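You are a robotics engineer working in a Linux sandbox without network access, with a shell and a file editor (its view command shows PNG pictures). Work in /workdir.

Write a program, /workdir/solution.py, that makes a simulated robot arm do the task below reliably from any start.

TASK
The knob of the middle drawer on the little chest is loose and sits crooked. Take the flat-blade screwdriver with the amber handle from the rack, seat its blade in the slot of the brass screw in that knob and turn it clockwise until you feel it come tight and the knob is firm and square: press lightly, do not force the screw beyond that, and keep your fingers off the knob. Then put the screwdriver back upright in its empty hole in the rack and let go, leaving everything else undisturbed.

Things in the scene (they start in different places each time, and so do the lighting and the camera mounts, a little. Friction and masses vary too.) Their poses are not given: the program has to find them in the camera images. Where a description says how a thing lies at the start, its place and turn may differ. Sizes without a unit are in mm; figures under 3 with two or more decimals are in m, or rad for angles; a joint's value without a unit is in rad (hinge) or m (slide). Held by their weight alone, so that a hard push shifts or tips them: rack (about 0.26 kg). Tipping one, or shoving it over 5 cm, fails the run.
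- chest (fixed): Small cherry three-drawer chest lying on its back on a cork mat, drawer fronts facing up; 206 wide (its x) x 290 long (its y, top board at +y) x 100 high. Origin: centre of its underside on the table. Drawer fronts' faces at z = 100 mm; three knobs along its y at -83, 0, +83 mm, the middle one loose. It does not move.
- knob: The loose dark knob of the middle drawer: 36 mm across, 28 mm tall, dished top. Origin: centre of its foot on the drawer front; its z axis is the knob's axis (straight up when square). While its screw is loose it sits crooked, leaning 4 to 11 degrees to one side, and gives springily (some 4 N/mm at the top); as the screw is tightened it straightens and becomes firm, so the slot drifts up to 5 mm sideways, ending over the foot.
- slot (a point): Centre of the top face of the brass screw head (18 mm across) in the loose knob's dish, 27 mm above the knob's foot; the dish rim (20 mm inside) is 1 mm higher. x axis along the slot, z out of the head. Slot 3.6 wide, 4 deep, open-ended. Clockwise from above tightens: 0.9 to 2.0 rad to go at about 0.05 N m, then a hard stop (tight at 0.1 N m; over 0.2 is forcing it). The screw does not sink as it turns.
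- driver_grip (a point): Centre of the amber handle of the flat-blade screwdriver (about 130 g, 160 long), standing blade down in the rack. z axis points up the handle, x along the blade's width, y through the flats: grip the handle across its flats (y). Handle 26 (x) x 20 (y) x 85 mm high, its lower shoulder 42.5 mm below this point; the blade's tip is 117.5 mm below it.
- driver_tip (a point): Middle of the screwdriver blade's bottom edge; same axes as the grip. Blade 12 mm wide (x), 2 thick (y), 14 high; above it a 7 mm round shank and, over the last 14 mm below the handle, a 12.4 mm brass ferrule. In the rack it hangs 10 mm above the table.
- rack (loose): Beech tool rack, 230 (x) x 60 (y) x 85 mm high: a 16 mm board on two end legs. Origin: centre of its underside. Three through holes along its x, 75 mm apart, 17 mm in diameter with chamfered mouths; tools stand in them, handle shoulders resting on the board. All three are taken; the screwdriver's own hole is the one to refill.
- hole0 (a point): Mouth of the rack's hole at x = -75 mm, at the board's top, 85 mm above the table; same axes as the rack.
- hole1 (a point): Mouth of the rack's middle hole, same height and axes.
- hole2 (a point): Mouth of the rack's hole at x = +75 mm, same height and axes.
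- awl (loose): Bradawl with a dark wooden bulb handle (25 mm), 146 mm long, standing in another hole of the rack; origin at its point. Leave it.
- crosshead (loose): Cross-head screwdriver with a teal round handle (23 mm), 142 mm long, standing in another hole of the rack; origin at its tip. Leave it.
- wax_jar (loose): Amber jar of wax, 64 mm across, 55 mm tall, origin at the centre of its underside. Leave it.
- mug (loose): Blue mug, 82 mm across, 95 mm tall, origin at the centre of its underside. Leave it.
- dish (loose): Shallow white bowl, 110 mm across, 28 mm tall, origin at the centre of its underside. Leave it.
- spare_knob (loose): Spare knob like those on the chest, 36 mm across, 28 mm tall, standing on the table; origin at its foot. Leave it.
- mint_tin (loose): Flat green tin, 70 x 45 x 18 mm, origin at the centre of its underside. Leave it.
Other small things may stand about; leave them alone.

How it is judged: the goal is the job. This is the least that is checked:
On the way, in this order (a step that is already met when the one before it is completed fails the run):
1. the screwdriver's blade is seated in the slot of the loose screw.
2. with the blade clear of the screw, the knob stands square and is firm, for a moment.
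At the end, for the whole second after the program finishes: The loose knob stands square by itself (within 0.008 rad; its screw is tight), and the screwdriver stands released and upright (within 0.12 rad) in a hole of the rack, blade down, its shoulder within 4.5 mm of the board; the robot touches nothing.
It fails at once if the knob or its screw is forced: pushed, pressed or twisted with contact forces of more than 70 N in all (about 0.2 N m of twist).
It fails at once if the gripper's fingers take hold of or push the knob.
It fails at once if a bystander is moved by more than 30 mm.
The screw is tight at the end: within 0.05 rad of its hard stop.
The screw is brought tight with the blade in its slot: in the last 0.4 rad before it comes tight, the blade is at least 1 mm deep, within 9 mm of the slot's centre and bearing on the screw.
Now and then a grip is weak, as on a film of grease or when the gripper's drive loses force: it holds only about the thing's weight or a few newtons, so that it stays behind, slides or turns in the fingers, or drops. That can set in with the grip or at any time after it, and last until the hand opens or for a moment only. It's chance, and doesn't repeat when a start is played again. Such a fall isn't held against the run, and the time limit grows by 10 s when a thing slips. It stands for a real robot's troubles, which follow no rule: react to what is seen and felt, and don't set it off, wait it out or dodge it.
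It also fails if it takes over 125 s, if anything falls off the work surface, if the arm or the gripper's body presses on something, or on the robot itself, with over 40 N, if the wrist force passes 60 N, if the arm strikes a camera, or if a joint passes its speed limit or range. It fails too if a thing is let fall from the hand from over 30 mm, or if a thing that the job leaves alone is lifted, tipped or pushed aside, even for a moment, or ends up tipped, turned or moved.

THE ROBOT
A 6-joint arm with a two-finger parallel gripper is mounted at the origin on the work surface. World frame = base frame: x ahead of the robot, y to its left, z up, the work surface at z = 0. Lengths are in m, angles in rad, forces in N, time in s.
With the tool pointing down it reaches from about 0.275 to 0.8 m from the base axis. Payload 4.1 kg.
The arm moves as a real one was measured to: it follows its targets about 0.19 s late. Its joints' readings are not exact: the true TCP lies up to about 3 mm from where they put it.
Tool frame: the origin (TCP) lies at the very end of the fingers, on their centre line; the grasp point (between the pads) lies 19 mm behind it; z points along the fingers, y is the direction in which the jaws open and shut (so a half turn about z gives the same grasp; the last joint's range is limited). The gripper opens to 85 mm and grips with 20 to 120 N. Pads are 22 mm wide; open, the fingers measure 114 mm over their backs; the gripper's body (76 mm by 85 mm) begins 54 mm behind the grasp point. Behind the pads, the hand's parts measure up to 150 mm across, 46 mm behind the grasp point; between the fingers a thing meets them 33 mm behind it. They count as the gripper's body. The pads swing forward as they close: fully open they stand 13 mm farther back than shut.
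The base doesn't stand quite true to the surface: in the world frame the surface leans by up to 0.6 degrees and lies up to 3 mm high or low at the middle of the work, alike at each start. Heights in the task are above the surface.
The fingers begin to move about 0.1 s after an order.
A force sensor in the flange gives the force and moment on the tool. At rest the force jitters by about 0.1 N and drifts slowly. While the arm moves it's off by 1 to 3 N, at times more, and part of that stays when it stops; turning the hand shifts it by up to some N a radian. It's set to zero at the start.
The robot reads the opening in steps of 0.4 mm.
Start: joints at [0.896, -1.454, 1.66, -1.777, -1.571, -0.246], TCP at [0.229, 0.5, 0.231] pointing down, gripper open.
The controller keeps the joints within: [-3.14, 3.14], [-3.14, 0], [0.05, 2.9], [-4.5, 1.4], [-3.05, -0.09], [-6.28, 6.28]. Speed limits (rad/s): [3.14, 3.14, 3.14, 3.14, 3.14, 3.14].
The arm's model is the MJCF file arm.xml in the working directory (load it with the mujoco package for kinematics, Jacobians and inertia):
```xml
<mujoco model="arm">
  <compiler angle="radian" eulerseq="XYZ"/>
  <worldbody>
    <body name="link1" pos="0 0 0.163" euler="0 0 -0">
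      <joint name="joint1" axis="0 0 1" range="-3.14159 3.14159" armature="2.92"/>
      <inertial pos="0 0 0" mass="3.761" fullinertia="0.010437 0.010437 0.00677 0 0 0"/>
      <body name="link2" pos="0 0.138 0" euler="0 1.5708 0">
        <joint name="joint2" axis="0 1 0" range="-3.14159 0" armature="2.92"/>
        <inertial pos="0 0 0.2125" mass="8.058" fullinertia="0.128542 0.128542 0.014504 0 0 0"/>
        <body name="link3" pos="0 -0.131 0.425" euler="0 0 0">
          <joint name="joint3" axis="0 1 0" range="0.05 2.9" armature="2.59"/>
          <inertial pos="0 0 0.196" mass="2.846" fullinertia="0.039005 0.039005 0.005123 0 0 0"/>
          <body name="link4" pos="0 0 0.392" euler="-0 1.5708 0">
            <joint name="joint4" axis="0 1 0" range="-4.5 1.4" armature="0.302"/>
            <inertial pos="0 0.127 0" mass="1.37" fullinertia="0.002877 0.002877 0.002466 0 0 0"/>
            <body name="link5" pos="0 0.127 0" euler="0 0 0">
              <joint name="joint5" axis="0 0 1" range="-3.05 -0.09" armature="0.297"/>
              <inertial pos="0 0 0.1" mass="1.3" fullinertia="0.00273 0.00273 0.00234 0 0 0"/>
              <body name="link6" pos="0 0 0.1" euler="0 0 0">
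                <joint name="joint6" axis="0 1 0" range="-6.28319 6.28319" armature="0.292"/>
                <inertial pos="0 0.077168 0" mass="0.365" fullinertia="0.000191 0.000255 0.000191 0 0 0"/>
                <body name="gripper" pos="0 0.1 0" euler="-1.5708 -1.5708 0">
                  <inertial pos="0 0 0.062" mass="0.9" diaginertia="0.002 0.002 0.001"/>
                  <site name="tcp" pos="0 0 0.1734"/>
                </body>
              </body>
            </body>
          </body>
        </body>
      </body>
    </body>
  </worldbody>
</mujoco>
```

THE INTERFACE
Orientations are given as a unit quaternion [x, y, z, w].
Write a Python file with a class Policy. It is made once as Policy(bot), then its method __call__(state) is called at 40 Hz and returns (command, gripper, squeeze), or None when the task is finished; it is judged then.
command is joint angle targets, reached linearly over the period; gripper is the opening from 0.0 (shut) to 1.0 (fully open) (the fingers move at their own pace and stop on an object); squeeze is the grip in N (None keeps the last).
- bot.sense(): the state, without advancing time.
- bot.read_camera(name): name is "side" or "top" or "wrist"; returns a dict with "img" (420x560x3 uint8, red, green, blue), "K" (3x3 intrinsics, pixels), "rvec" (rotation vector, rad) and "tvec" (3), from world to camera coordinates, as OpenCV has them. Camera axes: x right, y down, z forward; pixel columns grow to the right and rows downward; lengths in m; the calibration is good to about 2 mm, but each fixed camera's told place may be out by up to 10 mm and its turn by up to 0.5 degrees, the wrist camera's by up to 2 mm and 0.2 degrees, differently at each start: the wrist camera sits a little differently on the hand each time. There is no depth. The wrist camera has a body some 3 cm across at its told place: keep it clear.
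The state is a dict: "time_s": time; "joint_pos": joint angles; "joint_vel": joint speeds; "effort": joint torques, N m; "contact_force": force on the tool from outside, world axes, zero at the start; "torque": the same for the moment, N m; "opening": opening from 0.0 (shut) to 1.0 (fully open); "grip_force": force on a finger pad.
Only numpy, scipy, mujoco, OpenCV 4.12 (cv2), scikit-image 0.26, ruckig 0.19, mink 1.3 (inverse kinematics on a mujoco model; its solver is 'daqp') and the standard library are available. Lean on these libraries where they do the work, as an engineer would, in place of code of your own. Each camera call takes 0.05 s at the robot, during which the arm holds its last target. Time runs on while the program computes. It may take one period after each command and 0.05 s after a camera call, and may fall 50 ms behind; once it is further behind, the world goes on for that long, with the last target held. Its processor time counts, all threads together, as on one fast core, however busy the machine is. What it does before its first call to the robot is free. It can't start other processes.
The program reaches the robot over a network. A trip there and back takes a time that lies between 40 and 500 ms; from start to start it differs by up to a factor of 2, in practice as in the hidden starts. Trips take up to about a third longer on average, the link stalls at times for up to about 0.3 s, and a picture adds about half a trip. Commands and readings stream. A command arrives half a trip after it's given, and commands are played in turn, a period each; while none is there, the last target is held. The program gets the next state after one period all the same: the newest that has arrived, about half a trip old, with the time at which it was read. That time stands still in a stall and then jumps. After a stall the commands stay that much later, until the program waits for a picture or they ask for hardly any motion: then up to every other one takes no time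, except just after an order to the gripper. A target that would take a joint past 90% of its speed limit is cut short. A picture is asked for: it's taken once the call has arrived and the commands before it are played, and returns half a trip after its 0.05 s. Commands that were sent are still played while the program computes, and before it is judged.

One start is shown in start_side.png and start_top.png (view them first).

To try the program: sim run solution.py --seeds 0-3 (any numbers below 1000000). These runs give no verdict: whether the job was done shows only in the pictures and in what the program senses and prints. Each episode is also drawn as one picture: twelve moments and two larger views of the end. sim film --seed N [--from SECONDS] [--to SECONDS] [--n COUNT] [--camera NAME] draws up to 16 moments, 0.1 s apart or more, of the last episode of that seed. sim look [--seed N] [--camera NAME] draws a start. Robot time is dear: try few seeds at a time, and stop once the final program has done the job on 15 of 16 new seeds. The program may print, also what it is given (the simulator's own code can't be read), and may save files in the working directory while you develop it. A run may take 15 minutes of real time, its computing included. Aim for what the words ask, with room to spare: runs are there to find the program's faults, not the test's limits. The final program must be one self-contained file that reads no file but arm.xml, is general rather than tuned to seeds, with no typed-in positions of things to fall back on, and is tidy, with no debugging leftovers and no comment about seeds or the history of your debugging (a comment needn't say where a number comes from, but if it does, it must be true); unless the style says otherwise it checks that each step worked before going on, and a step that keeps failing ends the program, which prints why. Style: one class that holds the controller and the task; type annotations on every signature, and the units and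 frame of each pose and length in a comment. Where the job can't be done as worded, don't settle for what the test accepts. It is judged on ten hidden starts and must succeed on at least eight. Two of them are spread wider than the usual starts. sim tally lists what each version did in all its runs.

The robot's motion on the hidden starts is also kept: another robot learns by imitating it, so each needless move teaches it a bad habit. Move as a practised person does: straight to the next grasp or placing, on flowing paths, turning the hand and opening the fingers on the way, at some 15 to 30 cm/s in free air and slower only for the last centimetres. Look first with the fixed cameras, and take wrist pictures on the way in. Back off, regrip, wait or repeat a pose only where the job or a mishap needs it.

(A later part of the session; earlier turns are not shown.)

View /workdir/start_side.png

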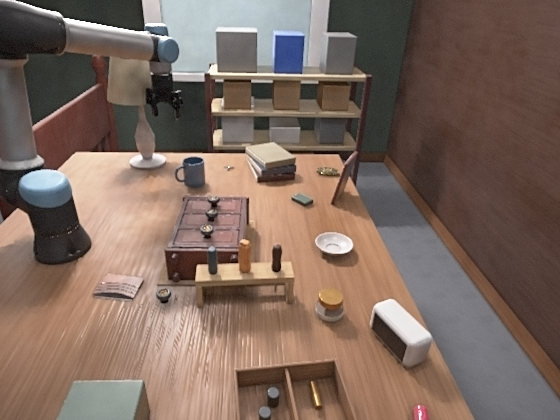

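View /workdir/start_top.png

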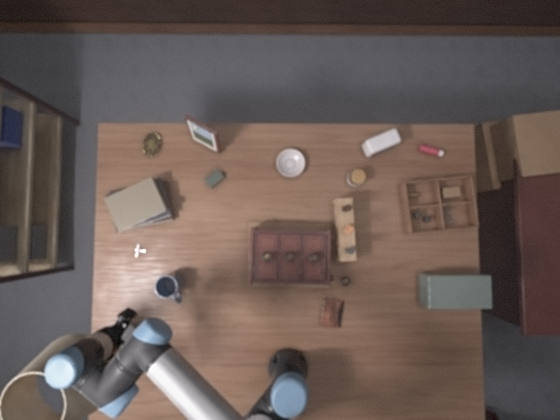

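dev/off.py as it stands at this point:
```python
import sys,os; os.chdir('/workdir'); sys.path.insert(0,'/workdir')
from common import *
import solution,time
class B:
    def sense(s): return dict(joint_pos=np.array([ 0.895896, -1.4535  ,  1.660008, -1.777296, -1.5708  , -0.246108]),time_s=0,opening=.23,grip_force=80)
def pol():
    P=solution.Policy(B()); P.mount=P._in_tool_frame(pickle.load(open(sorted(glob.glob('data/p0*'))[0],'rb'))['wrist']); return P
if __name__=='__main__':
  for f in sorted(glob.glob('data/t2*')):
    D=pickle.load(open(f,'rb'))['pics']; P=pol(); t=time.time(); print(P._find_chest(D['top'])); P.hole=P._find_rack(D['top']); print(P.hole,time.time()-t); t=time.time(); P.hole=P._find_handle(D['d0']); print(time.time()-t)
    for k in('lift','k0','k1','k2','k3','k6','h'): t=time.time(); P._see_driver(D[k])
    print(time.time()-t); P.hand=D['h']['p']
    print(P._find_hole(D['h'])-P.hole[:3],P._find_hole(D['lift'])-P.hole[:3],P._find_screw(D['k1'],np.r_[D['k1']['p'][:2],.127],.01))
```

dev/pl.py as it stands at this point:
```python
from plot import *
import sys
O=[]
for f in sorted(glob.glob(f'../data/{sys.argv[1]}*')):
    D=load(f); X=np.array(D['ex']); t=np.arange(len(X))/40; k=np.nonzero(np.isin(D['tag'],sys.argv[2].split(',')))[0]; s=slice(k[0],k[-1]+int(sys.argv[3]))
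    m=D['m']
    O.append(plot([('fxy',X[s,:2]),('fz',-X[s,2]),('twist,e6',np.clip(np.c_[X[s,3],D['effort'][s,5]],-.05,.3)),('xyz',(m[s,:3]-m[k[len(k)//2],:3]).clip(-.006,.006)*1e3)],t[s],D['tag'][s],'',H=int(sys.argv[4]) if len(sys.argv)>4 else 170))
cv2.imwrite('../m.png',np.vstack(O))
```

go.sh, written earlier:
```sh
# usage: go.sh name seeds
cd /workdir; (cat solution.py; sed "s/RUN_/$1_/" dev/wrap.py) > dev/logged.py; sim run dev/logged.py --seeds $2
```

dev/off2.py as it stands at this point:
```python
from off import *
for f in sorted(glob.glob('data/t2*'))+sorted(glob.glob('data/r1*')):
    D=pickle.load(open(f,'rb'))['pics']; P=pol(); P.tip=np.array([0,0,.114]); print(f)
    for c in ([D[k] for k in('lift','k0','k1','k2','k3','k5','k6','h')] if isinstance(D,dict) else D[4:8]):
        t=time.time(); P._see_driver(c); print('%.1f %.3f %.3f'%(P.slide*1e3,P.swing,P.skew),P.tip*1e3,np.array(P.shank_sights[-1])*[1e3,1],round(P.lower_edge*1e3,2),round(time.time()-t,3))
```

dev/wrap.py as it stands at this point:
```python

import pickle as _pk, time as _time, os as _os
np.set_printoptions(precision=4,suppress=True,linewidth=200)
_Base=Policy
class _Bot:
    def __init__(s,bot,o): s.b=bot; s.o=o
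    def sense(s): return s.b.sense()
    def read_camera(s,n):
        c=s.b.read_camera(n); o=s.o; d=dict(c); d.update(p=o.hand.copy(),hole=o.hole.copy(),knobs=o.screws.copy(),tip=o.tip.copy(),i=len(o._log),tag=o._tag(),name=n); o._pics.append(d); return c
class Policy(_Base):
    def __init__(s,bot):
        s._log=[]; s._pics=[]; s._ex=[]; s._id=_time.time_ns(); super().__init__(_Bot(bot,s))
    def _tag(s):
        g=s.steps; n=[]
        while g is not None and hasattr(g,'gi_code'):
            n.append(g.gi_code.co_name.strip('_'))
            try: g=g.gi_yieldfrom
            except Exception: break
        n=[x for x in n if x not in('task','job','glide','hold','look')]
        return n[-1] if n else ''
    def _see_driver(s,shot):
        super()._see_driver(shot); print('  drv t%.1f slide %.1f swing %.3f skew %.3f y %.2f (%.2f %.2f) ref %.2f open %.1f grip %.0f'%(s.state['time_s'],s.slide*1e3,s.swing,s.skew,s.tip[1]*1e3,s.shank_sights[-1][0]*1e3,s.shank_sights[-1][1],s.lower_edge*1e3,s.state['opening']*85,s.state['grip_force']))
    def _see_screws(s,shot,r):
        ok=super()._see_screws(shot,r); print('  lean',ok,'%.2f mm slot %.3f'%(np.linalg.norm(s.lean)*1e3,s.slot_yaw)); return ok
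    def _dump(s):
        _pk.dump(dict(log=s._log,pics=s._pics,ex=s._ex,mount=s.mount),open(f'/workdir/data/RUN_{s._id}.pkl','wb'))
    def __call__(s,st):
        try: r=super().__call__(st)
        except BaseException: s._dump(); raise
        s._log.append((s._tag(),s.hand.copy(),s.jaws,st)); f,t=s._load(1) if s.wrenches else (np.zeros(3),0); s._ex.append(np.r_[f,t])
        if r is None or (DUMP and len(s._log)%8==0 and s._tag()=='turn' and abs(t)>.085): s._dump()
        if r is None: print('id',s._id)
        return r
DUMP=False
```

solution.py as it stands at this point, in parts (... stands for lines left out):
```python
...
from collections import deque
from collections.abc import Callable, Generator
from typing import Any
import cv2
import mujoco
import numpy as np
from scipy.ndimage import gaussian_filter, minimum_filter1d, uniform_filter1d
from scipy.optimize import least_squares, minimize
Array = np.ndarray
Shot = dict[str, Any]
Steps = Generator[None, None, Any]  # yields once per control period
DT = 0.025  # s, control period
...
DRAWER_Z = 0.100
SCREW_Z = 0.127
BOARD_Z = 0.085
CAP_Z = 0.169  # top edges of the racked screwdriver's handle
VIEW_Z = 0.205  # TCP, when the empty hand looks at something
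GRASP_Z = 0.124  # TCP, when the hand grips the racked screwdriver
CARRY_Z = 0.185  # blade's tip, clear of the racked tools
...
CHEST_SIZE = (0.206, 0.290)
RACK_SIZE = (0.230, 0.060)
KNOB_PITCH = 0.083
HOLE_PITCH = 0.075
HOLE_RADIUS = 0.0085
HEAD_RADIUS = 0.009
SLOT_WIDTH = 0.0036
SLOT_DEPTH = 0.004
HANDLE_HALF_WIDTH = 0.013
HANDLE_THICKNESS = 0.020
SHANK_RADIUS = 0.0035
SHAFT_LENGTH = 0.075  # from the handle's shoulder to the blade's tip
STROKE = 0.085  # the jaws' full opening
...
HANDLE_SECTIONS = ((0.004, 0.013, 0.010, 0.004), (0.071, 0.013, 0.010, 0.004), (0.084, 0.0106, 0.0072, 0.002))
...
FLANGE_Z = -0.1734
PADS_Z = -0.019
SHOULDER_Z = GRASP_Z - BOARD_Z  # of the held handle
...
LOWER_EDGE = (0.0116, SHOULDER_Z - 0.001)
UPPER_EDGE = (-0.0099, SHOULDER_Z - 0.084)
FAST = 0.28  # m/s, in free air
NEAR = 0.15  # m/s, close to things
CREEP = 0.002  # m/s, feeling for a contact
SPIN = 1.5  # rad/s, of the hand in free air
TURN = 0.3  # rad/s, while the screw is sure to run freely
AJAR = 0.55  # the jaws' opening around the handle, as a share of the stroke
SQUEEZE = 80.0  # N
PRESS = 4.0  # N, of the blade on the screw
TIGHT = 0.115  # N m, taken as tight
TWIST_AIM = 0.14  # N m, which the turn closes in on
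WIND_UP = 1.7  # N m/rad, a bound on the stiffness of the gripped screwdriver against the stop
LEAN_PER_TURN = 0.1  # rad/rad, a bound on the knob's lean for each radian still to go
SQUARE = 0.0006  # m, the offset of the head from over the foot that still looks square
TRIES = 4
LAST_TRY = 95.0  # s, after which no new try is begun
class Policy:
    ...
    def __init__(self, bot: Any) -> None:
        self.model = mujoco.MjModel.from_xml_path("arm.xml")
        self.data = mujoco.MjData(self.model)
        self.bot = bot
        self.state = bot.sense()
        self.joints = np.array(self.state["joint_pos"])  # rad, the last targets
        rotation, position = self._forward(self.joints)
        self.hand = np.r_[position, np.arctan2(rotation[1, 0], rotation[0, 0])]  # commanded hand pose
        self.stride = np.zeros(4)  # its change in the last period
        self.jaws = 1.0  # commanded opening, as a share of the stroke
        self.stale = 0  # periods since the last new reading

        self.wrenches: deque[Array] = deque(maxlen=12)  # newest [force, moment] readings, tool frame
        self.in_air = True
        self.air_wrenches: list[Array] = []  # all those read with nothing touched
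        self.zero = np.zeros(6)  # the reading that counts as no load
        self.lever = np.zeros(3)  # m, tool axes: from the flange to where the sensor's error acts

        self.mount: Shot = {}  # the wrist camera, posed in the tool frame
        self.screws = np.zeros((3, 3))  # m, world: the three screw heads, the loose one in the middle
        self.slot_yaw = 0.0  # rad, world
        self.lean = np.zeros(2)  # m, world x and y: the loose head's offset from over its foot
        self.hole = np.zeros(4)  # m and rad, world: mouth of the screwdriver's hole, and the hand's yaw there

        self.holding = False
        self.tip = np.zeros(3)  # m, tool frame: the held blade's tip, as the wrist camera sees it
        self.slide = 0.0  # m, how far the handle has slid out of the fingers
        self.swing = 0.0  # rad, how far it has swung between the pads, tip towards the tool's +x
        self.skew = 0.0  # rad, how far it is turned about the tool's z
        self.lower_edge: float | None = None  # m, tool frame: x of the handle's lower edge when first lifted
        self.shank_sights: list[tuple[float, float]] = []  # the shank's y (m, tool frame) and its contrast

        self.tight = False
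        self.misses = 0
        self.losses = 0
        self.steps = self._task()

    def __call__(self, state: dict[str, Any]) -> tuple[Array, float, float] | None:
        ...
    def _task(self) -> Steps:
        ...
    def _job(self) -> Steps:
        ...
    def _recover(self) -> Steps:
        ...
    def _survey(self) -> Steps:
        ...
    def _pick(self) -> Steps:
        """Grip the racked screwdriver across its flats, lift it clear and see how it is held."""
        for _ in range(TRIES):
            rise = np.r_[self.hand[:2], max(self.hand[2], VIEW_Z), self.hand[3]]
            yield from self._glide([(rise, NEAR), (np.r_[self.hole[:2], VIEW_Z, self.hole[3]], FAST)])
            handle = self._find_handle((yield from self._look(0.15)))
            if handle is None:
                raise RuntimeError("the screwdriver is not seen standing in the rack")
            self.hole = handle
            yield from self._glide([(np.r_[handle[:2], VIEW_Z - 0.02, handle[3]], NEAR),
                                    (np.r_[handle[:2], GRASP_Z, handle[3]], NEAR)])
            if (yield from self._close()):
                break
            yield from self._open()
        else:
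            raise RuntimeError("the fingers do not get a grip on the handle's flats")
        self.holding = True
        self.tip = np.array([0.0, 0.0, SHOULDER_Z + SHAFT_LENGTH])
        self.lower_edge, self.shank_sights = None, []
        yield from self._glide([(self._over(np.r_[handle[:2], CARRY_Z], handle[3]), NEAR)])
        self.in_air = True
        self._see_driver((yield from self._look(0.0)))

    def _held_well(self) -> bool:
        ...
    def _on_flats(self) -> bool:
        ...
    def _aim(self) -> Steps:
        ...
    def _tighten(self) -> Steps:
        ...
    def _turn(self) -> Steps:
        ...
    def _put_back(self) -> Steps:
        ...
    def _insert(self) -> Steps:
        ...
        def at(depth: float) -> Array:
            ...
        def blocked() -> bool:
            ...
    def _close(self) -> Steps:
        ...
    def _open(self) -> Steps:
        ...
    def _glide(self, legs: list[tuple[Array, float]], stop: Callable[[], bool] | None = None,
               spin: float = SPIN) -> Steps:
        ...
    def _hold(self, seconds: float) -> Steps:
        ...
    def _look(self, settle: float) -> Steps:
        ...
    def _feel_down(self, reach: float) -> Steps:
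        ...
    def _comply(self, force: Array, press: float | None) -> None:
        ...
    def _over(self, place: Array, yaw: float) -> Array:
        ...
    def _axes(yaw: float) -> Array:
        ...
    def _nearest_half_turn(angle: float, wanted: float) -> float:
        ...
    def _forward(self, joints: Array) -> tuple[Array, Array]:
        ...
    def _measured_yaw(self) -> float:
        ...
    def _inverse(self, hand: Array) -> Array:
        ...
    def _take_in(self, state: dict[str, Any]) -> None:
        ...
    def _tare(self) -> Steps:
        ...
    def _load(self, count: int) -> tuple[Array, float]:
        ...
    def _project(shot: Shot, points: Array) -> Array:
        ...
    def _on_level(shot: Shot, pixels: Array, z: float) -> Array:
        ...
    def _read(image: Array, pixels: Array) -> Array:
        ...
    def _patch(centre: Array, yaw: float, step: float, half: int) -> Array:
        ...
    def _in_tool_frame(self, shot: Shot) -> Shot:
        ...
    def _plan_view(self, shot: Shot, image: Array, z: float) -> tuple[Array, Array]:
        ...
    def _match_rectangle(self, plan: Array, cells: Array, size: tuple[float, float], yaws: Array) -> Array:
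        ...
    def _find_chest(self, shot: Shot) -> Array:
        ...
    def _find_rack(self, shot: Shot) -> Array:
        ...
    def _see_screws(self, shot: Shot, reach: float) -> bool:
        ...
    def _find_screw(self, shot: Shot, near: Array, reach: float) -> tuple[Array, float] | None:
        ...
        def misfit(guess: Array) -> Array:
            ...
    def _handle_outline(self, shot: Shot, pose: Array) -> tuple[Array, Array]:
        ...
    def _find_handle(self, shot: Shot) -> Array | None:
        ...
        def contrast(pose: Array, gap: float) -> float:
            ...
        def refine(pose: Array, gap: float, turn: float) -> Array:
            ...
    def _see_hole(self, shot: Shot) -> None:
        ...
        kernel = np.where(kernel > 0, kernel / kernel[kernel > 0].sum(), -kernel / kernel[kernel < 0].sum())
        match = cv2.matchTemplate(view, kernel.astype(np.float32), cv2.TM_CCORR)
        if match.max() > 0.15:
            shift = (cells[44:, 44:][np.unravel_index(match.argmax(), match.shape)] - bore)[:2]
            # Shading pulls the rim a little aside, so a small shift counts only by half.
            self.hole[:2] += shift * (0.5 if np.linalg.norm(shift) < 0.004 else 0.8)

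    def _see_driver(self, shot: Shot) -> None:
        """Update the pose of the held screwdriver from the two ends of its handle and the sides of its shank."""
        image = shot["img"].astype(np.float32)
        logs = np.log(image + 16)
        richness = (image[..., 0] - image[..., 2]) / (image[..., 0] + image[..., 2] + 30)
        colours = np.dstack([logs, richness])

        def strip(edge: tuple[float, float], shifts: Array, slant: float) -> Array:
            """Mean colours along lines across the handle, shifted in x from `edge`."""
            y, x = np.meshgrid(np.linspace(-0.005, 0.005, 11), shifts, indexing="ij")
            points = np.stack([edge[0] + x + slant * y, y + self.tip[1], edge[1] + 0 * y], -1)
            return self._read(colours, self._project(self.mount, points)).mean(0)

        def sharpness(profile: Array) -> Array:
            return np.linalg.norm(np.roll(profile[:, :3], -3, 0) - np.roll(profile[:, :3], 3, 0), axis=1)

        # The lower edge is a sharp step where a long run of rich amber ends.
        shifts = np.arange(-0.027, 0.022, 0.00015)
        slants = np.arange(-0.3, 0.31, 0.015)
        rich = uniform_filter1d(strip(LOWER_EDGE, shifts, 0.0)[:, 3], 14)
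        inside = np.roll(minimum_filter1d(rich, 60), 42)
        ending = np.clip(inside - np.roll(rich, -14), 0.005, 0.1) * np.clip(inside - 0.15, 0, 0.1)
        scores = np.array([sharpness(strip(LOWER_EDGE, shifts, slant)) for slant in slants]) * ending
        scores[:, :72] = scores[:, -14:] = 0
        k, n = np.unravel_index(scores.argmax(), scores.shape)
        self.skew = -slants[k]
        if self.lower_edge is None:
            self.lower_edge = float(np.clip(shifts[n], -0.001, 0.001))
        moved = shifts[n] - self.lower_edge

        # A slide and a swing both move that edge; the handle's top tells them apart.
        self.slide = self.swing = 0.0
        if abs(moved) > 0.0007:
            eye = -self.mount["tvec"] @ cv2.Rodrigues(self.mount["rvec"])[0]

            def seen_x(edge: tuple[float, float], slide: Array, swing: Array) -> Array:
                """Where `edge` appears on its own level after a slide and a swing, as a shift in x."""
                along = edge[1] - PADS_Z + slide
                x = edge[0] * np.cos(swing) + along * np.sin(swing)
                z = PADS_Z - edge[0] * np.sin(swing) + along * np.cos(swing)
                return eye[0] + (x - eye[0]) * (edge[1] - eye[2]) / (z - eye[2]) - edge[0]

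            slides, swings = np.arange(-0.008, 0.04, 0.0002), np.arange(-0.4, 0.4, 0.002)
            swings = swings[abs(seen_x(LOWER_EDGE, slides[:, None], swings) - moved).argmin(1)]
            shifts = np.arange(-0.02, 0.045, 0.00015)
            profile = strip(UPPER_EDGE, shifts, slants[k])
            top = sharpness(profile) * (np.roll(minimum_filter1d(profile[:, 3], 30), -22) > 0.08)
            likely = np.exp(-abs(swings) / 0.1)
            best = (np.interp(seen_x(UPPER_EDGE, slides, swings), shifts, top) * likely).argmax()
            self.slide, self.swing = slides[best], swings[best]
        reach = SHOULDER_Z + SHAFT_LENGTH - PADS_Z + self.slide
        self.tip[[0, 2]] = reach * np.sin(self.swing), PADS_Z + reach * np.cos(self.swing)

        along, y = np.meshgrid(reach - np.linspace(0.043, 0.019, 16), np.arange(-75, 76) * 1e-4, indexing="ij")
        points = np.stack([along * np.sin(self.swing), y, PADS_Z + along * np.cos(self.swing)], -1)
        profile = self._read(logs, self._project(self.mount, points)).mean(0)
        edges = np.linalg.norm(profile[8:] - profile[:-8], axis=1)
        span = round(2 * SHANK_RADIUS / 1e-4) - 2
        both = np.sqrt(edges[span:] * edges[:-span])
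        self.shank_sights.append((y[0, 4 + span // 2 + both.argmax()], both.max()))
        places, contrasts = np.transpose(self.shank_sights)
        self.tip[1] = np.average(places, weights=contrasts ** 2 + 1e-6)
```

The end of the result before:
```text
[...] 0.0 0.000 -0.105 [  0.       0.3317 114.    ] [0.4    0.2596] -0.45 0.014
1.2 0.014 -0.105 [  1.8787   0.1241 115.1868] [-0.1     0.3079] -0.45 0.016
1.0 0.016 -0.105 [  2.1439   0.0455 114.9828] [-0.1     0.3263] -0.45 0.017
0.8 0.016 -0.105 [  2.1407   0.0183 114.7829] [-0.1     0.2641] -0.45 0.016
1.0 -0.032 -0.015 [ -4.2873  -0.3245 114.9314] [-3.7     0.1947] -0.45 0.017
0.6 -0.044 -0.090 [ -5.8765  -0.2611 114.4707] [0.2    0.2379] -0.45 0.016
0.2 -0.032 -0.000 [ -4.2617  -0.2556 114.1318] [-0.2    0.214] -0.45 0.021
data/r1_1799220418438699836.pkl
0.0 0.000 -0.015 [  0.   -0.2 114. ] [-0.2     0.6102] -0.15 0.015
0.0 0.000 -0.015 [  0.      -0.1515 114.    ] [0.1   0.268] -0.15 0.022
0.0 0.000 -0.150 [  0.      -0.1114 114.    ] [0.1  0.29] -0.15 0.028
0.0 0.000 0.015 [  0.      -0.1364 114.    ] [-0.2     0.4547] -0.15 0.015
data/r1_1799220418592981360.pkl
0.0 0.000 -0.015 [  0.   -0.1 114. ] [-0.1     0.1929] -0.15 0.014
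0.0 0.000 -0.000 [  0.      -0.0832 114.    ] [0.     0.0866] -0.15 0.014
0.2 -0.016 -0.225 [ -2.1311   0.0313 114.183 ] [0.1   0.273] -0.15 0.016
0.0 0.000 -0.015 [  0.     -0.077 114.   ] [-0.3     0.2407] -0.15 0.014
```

```bash
cd /workdir/dev; cat > off3.py <<'E'
from off import *
from solution import *
for f in sorted(glob.glob('data/t2*'))+sorted(glob.glob('data/r1*')):
    D=pickle.load(open(f,'rb'))['pics']; P=pol(); print(f)
    for c in ([D[k] for k in('lift','k0','k1','k3','k5','k6','h')] if isinstance(D,dict) else D[4:8]):
        out=[]
        for edge,w in((LOWER_EDGE,.003),(UPPER_EDGE,.003)):
          for I in (np.log(c['img']+16.),c['img']/255.,(c['img']/255.)**2.2):
            sh=np.arange(-w,w,.00005); best=(0,)
            for sl in np.arange(-.3,.31,.01):
                y,x=np.meshgrid(np.linspace(-.0055,.0055,23),sh,indexing='ij'); pr=P._read(I,P._project(P.mount,np.stack([edge[0]+x+sl*y,y,edge[1]+0*y],-1)))
                g=np.linalg.norm(pr[:,16:]-pr[:,:-16],axis=-1); g=np.sqrt(g).mean(0); best=max(best,(g.max(),sh[8+g.argmax()]*1e3,sl))
            out.append('%5.2f %5.2f'%best[1:])
        print(' | '.join(out))
E
python off3.py
```

```text
data/t2_1799219812123247033.pkl
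-0.10 -0.07 | -0.10 -0.07 | -0.15 -0.04 | -0.30  0.00 | -0.65  0.00 | -0.70  0.00
 0.20 -0.01 |  0.10 -0.03 |  0.00 -0.04 |  0.30 -0.04 |  0.50  0.00 |  0.50  0.00
 0.20 -0.01 |  0.10 -0.03 |  0.00 -0.04 | -0.50 -0.04 | -0.55 -0.04 | -0.70  0.00
 0.20 -0.01 |  0.15 -0.02 |  0.00 -0.04 | -0.30  0.00 | -0.30  0.00 | -0.15  0.09
 0.90 -0.05 |  0.90 -0.03 |  0.90 -0.03 | -2.40  0.19 | -2.50  0.18 | -2.50  0.17
 0.60 -0.04 |  0.55 -0.03 |  0.45  0.00 | -1.95  0.01 | -1.95  0.01 | -1.95  0.01
 0.65 -0.06 |  0.65 -0.05 |  0.60 -0.04 | -2.00  0.00 | -2.30  0.01 | -2.35  0.00
data/t2_1799219819462405675.pkl
 0.25  0.05 |  0.25  0.07 |  0.25  0.07 |  0.20  0.07 |  0.05  0.09 | -0.05  0.09
 0.25  0.07 |  0.30  0.07 |  0.30  0.07 |  0.30  0.06 |  0.20  0.07 |  0.05  0.09
 0.75  0.07 |  0.60  0.09 |  0.45  0.08 |  0.75  0.12 |  0.75  0.12 |  0.80  0.12
 0.70  0.09 |  0.60  0.09 |  0.45  0.08 |  0.45  0.06 |  0.55  0.09 |  0.70  0.07
-2.30  0.15 | -2.20  0.17 | -2.15  0.19 |  1.50  0.05 |  1.40  0.02 |  1.40  0.05
-1.80  0.00 | -1.80  0.00 | -1.80  0.00 |  1.35  0.00 |  1.30  0.02 |  1.20  0.05
-2.05  0.00 | -2.05  0.00 | -2.00  0.00 |  0.80 -0.05 |  0.70 -0.04 |  0.55 -0.01
data/r1_1799220418438699836.pkl
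-0.10  0.00 | -0.10  0.00 | -0.10  0.00 |  0.10  0.00 |  0.10  0.00 | -0.25  0.00
-0.10  0.00 | -0.10  0.00 | -0.10  0.00 |  0.10  0.00 |  0.10  0.00 | -0.10  0.04
 0.05 -0.04 | -0.10  0.00 | -0.10  0.00 | -0.10 -0.04 | -0.25 -0.01 | -0.30  0.00
-0.10  0.00 | -0.10  0.00 | -0.10  0.00 |  0.10  0.00 |  0.10  0.00 | -0.10 -0.03
data/r1_1799220418592981360.pkl
-0.35  0.00 | -0.10  0.00 | -0.10  0.00 |  0.50  0.00 |  0.15 -0.01 |  0.10  0.00
 0.25  0.00 |  0.20  0.01 |  0.15  0.01 |  0.10  0.00 |  0.10  0.00 |  0.10  0.00
 0.05 -0.05 |  0.05 -0.04 | -0.10  0.00 |  0.50  0.00 |  0.15 -0.01 |  0.10  0.00
-0.10  0.00 | -0.10  0.00 |  1.00  0.24 |  0.50  0.00 |  0.45  0.01 |  0.10  0.00
```

```bash
cd /workdir; python - <<'E'
s=open('solution.py').read()
a=s.index("    def _see_driver(")
s=s[:a]+'''    def _see_driver(self, shot: Shot) -> None:
        """Update the pose of the held screwdriver from the two ends of its handle and the sides of its shank."""
        image = shot["img"].astype(np.float32)
        logs = np.log(image + 16)
        richness = (image[..., 0] - image[..., 2]) / (image[..., 0] + image[..., 2] + 30)
        light = (image / 255) ** 1.5

        def strip(source: Array, edge: tuple[float, float], shifts: Array, slant: float = 0.0) -> Array:
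            """Values along lines across the handle, one for each shift in x from `edge`."""
            y, x = np.meshgrid(np.linspace(-0.0055, 0.0055, 15), shifts, indexing="ij")
            points = np.stack([edge[0] + x + slant * y, y + self.tip[1], edge[1] + 0 * y], -1)
            return self._read(source, self._project(self.mount, points))

        def sharpness(values: Array) -> Array:
            return np.sqrt(np.linalg.norm(np.roll(values, -4, 1) - np.roll(values, 4, 1), axis=-1)).mean(0)

        def pinpoint(edge: tuple[float, float], rough: float) -> tuple[float, float]:
            """Shift and slant of the straight edge next to the shift `rough`."""
            close, slants = rough + np.arange(-12, 13) * 1e-4, np.arange(-0.3, 0.31, 0.02)
            scores = np.array([sharpness(strip(light, edge, close, slant))[4:-4] for slant in slants])
            k, n = np.unravel_index(scores.argmax(), scores.shape)
            return close[4 + n], slants[k]

        # The lower edge is a step where a long run of rich amber ends.
        shifts = np.arange(-0.027, 0.022, 0.00015)
        rich = uniform_filter1d(strip(richness, LOWER_EDGE, shifts).mean(0), 14)
        inside = np.roll(minimum_filter1d(rich, 60), 40)
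        ending = np.clip(inside - np.roll(rich, -14), 0.005, 0.05) * np.clip(inside - 0.15, 0, 0.1)
        scores = (sharpness(strip(logs, LOWER_EDGE, shifts)) * ending)[72:-14]
        lower, slant = pinpoint(LOWER_EDGE, shifts[72 + scores.argmax()])
        self.skew = -slant if abs(slant) > 0.05 else 0.0

        # Many mixes of a slide and a swing put that edge there; the handle's top tells them apart.
        origin = np.zeros(2) if self.first_edges is None else self.first_edges
        slides, swings = np.arange(-0.008, 0.04, 0.0001), np.arange(-0.4, 0.4, 0.002)
        swings = swings[abs(self._edge_shift(LOWER_EDGE, slides[:, None], swings) + origin[0] - lower).argmin(1)]
        uppers = self._edge_shift(UPPER_EDGE, slides, swings) + origin[1]
        shifts = np.arange(-0.025, 0.045, 0.00015)
        inside = np.roll(minimum_filter1d(strip(richness, UPPER_EDGE, shifts).mean(0), 30), -22)
        scores = np.interp(uppers, shifts, sharpness(strip(logs, UPPER_EDGE, shifts)) * (inside > 0.05))
        upper, _ = pinpoint(UPPER_EDGE, uppers[(scores * np.exp(-abs(swings) / 0.2)).argmax()])
        best = abs(uppers - upper).argmin()
        edges = np.array([lower, upper])
        if self.first_edges is None:  # small shifts at first sight are the camera's own
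            self.first_edges = edges if (abs(edges) < [0.0012, 0.002]).all() else origin
        moved = (abs(edges - self.first_edges) > [0.0005, 0.001]).any()
        self.slide, self.swing = (slides[best], swings[best]) if moved else (0.0, 0.0)
        reach = SHOULDER_Z + SHAFT_LENGTH - PADS_Z + self.slide
        self.tip[[0, 2]] = reach * np.sin(self.swing), PADS_Z + reach * np.cos(self.swing)

        # The blade lies midway between the shank's two sides.
        along, y = np.meshgrid(reach - np.linspace(0.043, 0.019, 16), np.arange(-68, 69) * 1e-4, indexing="ij")
        points = np.stack([along * np.sin(self.swing), y, PADS_Z + along * np.cos(self.swing)], -1)
        profile = self._read(logs, self._project(self.mount, points)).mean(0)
        steps = np.linalg.norm(profile[8:] - profile[:-8], axis=1)
        span = round(2 * SHANK_RADIUS / 1e-4) - 2
        both = np.sqrt(steps[span:] * steps[:-span])
        self.shank_sights.append((y[0, 4 + span // 2 + both.argmax()], both.max()))
        places, contrasts = np.transpose(self.shank_sights)
        self.tip[1] = np.average(places, weights=contrasts ** 2 + 1e-6)

    def _edge_shift(self, edge: tuple[float, float], slide: Array, swing: Array) -> Array:
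        """How far (m, tool x) a slide (m) and a swing (rad) of the handle seem to move `edge` on its own level."""
        eye = -self.mount["tvec"] @ cv2.Rodrigues(self.mount["rvec"])[0]
        along = edge[1] - PADS_Z + slide
        x = edge[0] * np.cos(swing) + along * np.sin(swing)
        z = PADS_Z - edge[0] * np.sin(swing) + along * np.cos(swing)
        return eye[0] + (x - eye[0]) * (edge[1] - eye[2]) / (z - eye[2]) - edge[0]
'''
s=s.replace("self.lower_edge: float | None = None  # m, tool frame: x of the handle's lower edge when first lifted","self.first_edges: Array | None = None  # m, tool x: shifts of the handle's two edges when first lifted")
s=s.replace("self.lower_edge, self.shank","self.first_edges, self.shank")
open('solution.py','w').write(s)
E
sed -i 's/round(P.lower_edge\*1e3,2)/P.first_edges*1e3/' dev/off2.py; sed -i 's/ref %.2f/ref %s/; s/s.lower_edge\*1e3/s.first_edges*1e3/' dev/wrap.py; cd dev; python off2.py && sh go.sh r2 4-7; python pl.py r2 turn 40 95
```

View /workdir/m.png

```text
data/t2_1799219812123247033.pkl
0.0 0.000 0.060 [  0.   -1.2 114. ] [-1.2     0.3042] [-0.1    -0.7228] 0.034
0.0 0.000 0.000 [  0.      -1.2983 114.    ] [-3.      0.0731] [-0.1    -0.7228] 0.027
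0.0 0.000 0.000 [  0.     -1.334 114.   ] [-1.8     0.0866] [-0.1    -0.7228] 0.026
0.0 0.000 0.000 [  0.      -1.3959 114.    ] [-1.7     0.1464] [-0.1    -0.7228] 0.028
0.0 0.000 0.000 [  0.      -1.4716 114.    ] [-1.6     0.2734] [-0.1    -0.7228] 0.027
-1.9 0.036 0.000 [  4.7186  -1.4283 112.0151] [-1.3     0.2608] [-0.1    -0.7228] 0.029
-2.0 0.028 0.000 [  3.6675  -1.3538 111.9487] [-1.2     0.3613] [-0.1    -0.7228] 0.029
-1.2 0.026 0.000 [  3.4264  -1.3399 112.7555] [-1.3     0.3731] [-0.1    -0.7228] 0.026
data/t2_1799219819462405675.pkl
0.0 0.000 -0.080 [  0.    0.2 114. ] [0.2   0.187] [ 0.25   -0.0442] 0.03
0.0 0.000 -0.060 [  0.       0.3317 114.    ] [0.4    0.2596] [ 0.25   -0.0442] 0.024
0.0 0.000 -0.080 [  0.       0.2332 114.    ] [0.1    0.2751] [ 0.25   -0.0442] 0.029
0.0 0.000 -0.080 [  0.       0.1933 114.    ] [0.1    0.2758] [ 0.25   -0.0442] 0.026
0.0 0.000 -0.080 [  0.       0.1702 114.    ] [0.1    0.2893] [ 0.25   -0.0442] 0.03
0.7 -0.048 -0.180 [ -6.4151  -0.007  114.546 ] [-1.1    0.234] [ 0.25   -0.0442] 0.035
0.6 -0.042 0.000 [ -5.6096   0.0186 114.4822] [0.2    0.2354] [ 0.25   -0.0442] 0.028
-0.1 -0.042 0.000 [ -5.5802   0.0169 113.7828] [0.     0.2109] [ 0.25   -0.0442] 0.019
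data/r1_1799220418438699836.pkl
0.0 0.000 0.000 [  0.   -0.2 114. ] [-0.2     0.6102] [-0.1     0.0328] 0.024
0.0 0.000 0.000 [  0.      -0.1515 114.    ] [0.1   0.268] [-0.1     0.0328] 0.025
0.0 0.000 0.000 [  0.      -0.1114 114.    ] [0.1  0.29] [-0.1     0.0328] 0.024
0.0 0.000 0.000 [  0.      -0.1364 114.    ] [-0.2     0.4547] [-0.1     0.0328] 0.021
data/r1_1799220418592981360.pkl
0.0 0.000 0.000 [  0.   -0.1 114. ] [-0.1     0.1929] [-0.15    0.1591] 0.027
0.0 0.000 0.000 [  0.      -0.0832 114.    ] [0.     0.0866] [-0.15    0.1591] 0.025
0.0 0.000 0.000 [  0.      -0.0925 114.    ] [-0.1     0.2351] [-0.15    0.1591] 0.025
0.0 0.000 0.000 [  0.      -0.1686 114.    ] [-0.3     0.2407] [-0.15    0.1591] 0.025
seed 4: ran (40.07 s, 0.26 s of it while the program computed)
  peaks (forces smoothed over 0.04 s; joint_speed as a share of its limit): {'wrist_N': 9.54, 'joint_speed': 0.36}
  printed:
      lean True 3.06 mm slot 1.936
      drv t9.3 slide 0.0 swing 0.000 skew 0.000 y -0.30 (-0.30 0.22) ref [-0.1     0.6024] open 19.0 grip 78
      drv t11.8 slide 0.0 swing 0.000 skew 0.000 y -0.25 (-0.10 0.13) ref [-0.1     0.6024] open 19.0 grip 78
      drv t29.0 slide 0.0 swing 0.000 skew 0.000 y -0.27 (-0.30 0.27) ref [-0.1     0.6024] open 19.0 grip 78
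      lean True 0.25 mm slot 0.609
      drv t31.7 slide 0.0 swing 0.000 skew 0.000 y -0.32 (-0.40 0.29) ref [-0.1     0.6024] open 19.0 grip 78
    Done: the knob is tight and square, and the screwdriver stands in the rack.
    id 1799220846044708956
seed 5: ran (50.38 s, 0.12 s of it while the program computed)
  peaks (forces smoothed over 0.04 s; joint_speed as a share of its limit): {'wrist_N': 23.03, 'joint_speed': 0.47}
  printed:
      lean True 4.79 mm slot 2.697
      drv t9.2 slide 0.0 swing 0.000 skew 0.000 y 0.20 (0.20 0.51) ref [-0.1     0.5555] open 19.0 grip 79
      drv t12.0 slide 0.0 swing 0.000 skew 0.000 y 0.22 (0.30 0.25) ref [-0.1     0.5555] open 19.0 grip 78
      drv t32.8 slide 0.0 swing 0.000 skew 0.000 y 0.25 (0.30 0.40) ref [-0.1     0.5555] open 19.0 grip 78
      lean True 0.19 mm slot 0.755
      drv t35.5 slide -6.7 swing 0.060 skew 0.000 y 0.13 (-0.50 0.30) ref [-0.1     0.5555] open 19.0 grip 78
    The screwdriver does not go into the hole.
      drv t39.2 slide -6.7 swing 0.060 skew 0.000 y 0.06 (-0.50 0.27) ref [-0.1     0.5555] open 19.0 grip 78
    The screwdriver does not go into the hole.
      drv t42.8 slide -6.7 swing 0.060 skew 0.000 y 0.01 (-0.40 0.28) ref [-0.1     0.5555] open 19.0 grip 78
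    The screwdriver does not go into the hole.
      drv t46.2 slide -6.7 swing 0.060 skew 0.000 y -0.03 (-0.40 0.27) ref [-0.1     0.5555] open 19.0 grip 78
    The screwdriver does not go into the hole.
    Stopped: the screwdriver could not be put back into its hole.
    id 1799220846197157632
seed 6: ran (41.22 s, 0.46 s of it while the program computed)
  peaks (forces smoothed over 0.04 s; joint_speed as a share of its limit): {'wrist_N': 14.78, 'joint_speed': 0.48}
  printed:
      lean True 2.24 mm slot 1.702
      drv t9.7 slide 0.0 swing 0.000 skew 0.000 y 0.00 (0.00 0.48) ref [-0.65   -1.4826] open 19.0 grip 78
      drv t12.4 slide -1.5 swing 0.018 skew 0.000 y -0.20 (-0.50 0.39) ref [-0.65   -1.4826] open 19.0 grip 78
      drv t29.4 slide 0.0 swing 0.000 skew 0.000 y -0.14 (0.00 0.39) ref [-0.65   -1.4826] open 19.0 grip 78
      lean True 0.23 mm slot 0.833
      drv t32.1 slide 0.0 swing 0.000 skew 0.000 y -0.13 (-0.10 0.41) ref [-0.65   -1.4826] open 19.0 grip 78
    Done: the knob is tight and square, and the screwdriver stands in the rack.
    id 1799220846059788896
seed 7: ran (71.98 s, 0.35 s of it while the program computed)
  peaks (forces smoothed over 0.04 s; joint_speed as a share of its limit): {'wrist_N': 8.0, 'joint_speed': 0.47}
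  printed:
      lean True 4.26 mm slot 2.385
      drv t9.2 slide 13.8 swing -0.002 skew 0.000 y -0.40 (-0.40 0.42) ref [0. 0.] open 18.6 grip 84
    The grip is weak or has slipped: taking a fresh one in the rack.
      drv t10.4 slide 13.7 swing 0.000 skew 0.000 y -0.40 (-0.40 0.32) ref [0. 0.] open 18.6 grip 84
      drv t27.5 slide 0.0 swing 0.000 skew 0.000 y -0.40 (-0.40 0.47) ref [-0.35    0.1247] open 19.7 grip 26
    The grip is weak or has slipped: taking a fresh one in the rack.
      drv t28.9 slide 0.0 swing 0.000 skew 0.000 y -0.43 (-0.50 0.33) ref [-0.35    0.1247] open 19.7 grip 26
      drv t38.8 slide 0.0 swing 0.000 skew 0.000 y -0.30 (-0.30 0.46) ref [0.     0.5435] open 19.0 grip 78
      drv t41.8 slide 0.0 swing 0.000 skew 0.000 y -0.26 (-0.20 0.35) ref [0.     0.5435] open 19.0 grip 78
      drv t60.5 slide 0.0 swing 0.000 skew 0.000 y -0.22 (0.00 0.24) ref [0.     0.5435] open 19.0 grip 78
      lean True 0.13 mm slot 0.713
      drv t63.8 slide 0.0 swing 0.000 skew 0.000 y -0.27 (-0.40 0.38) ref [0.     0.5435] open 19.0 grip 78
    Done: the knob is tight and square, and the screwdriver stands in the rack.
    id 1799220846592612657
seed 4 drawn, picture: /workdir/pics/film_16_4.png
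seed 5 drawn, picture: /workdir/pics/film_16_5.png
seed 6 drawn, picture: /workdir/pics/film_16_6.png
seed 7 drawn, picture: /workdir/pics/film_16_7.png
4 run
```

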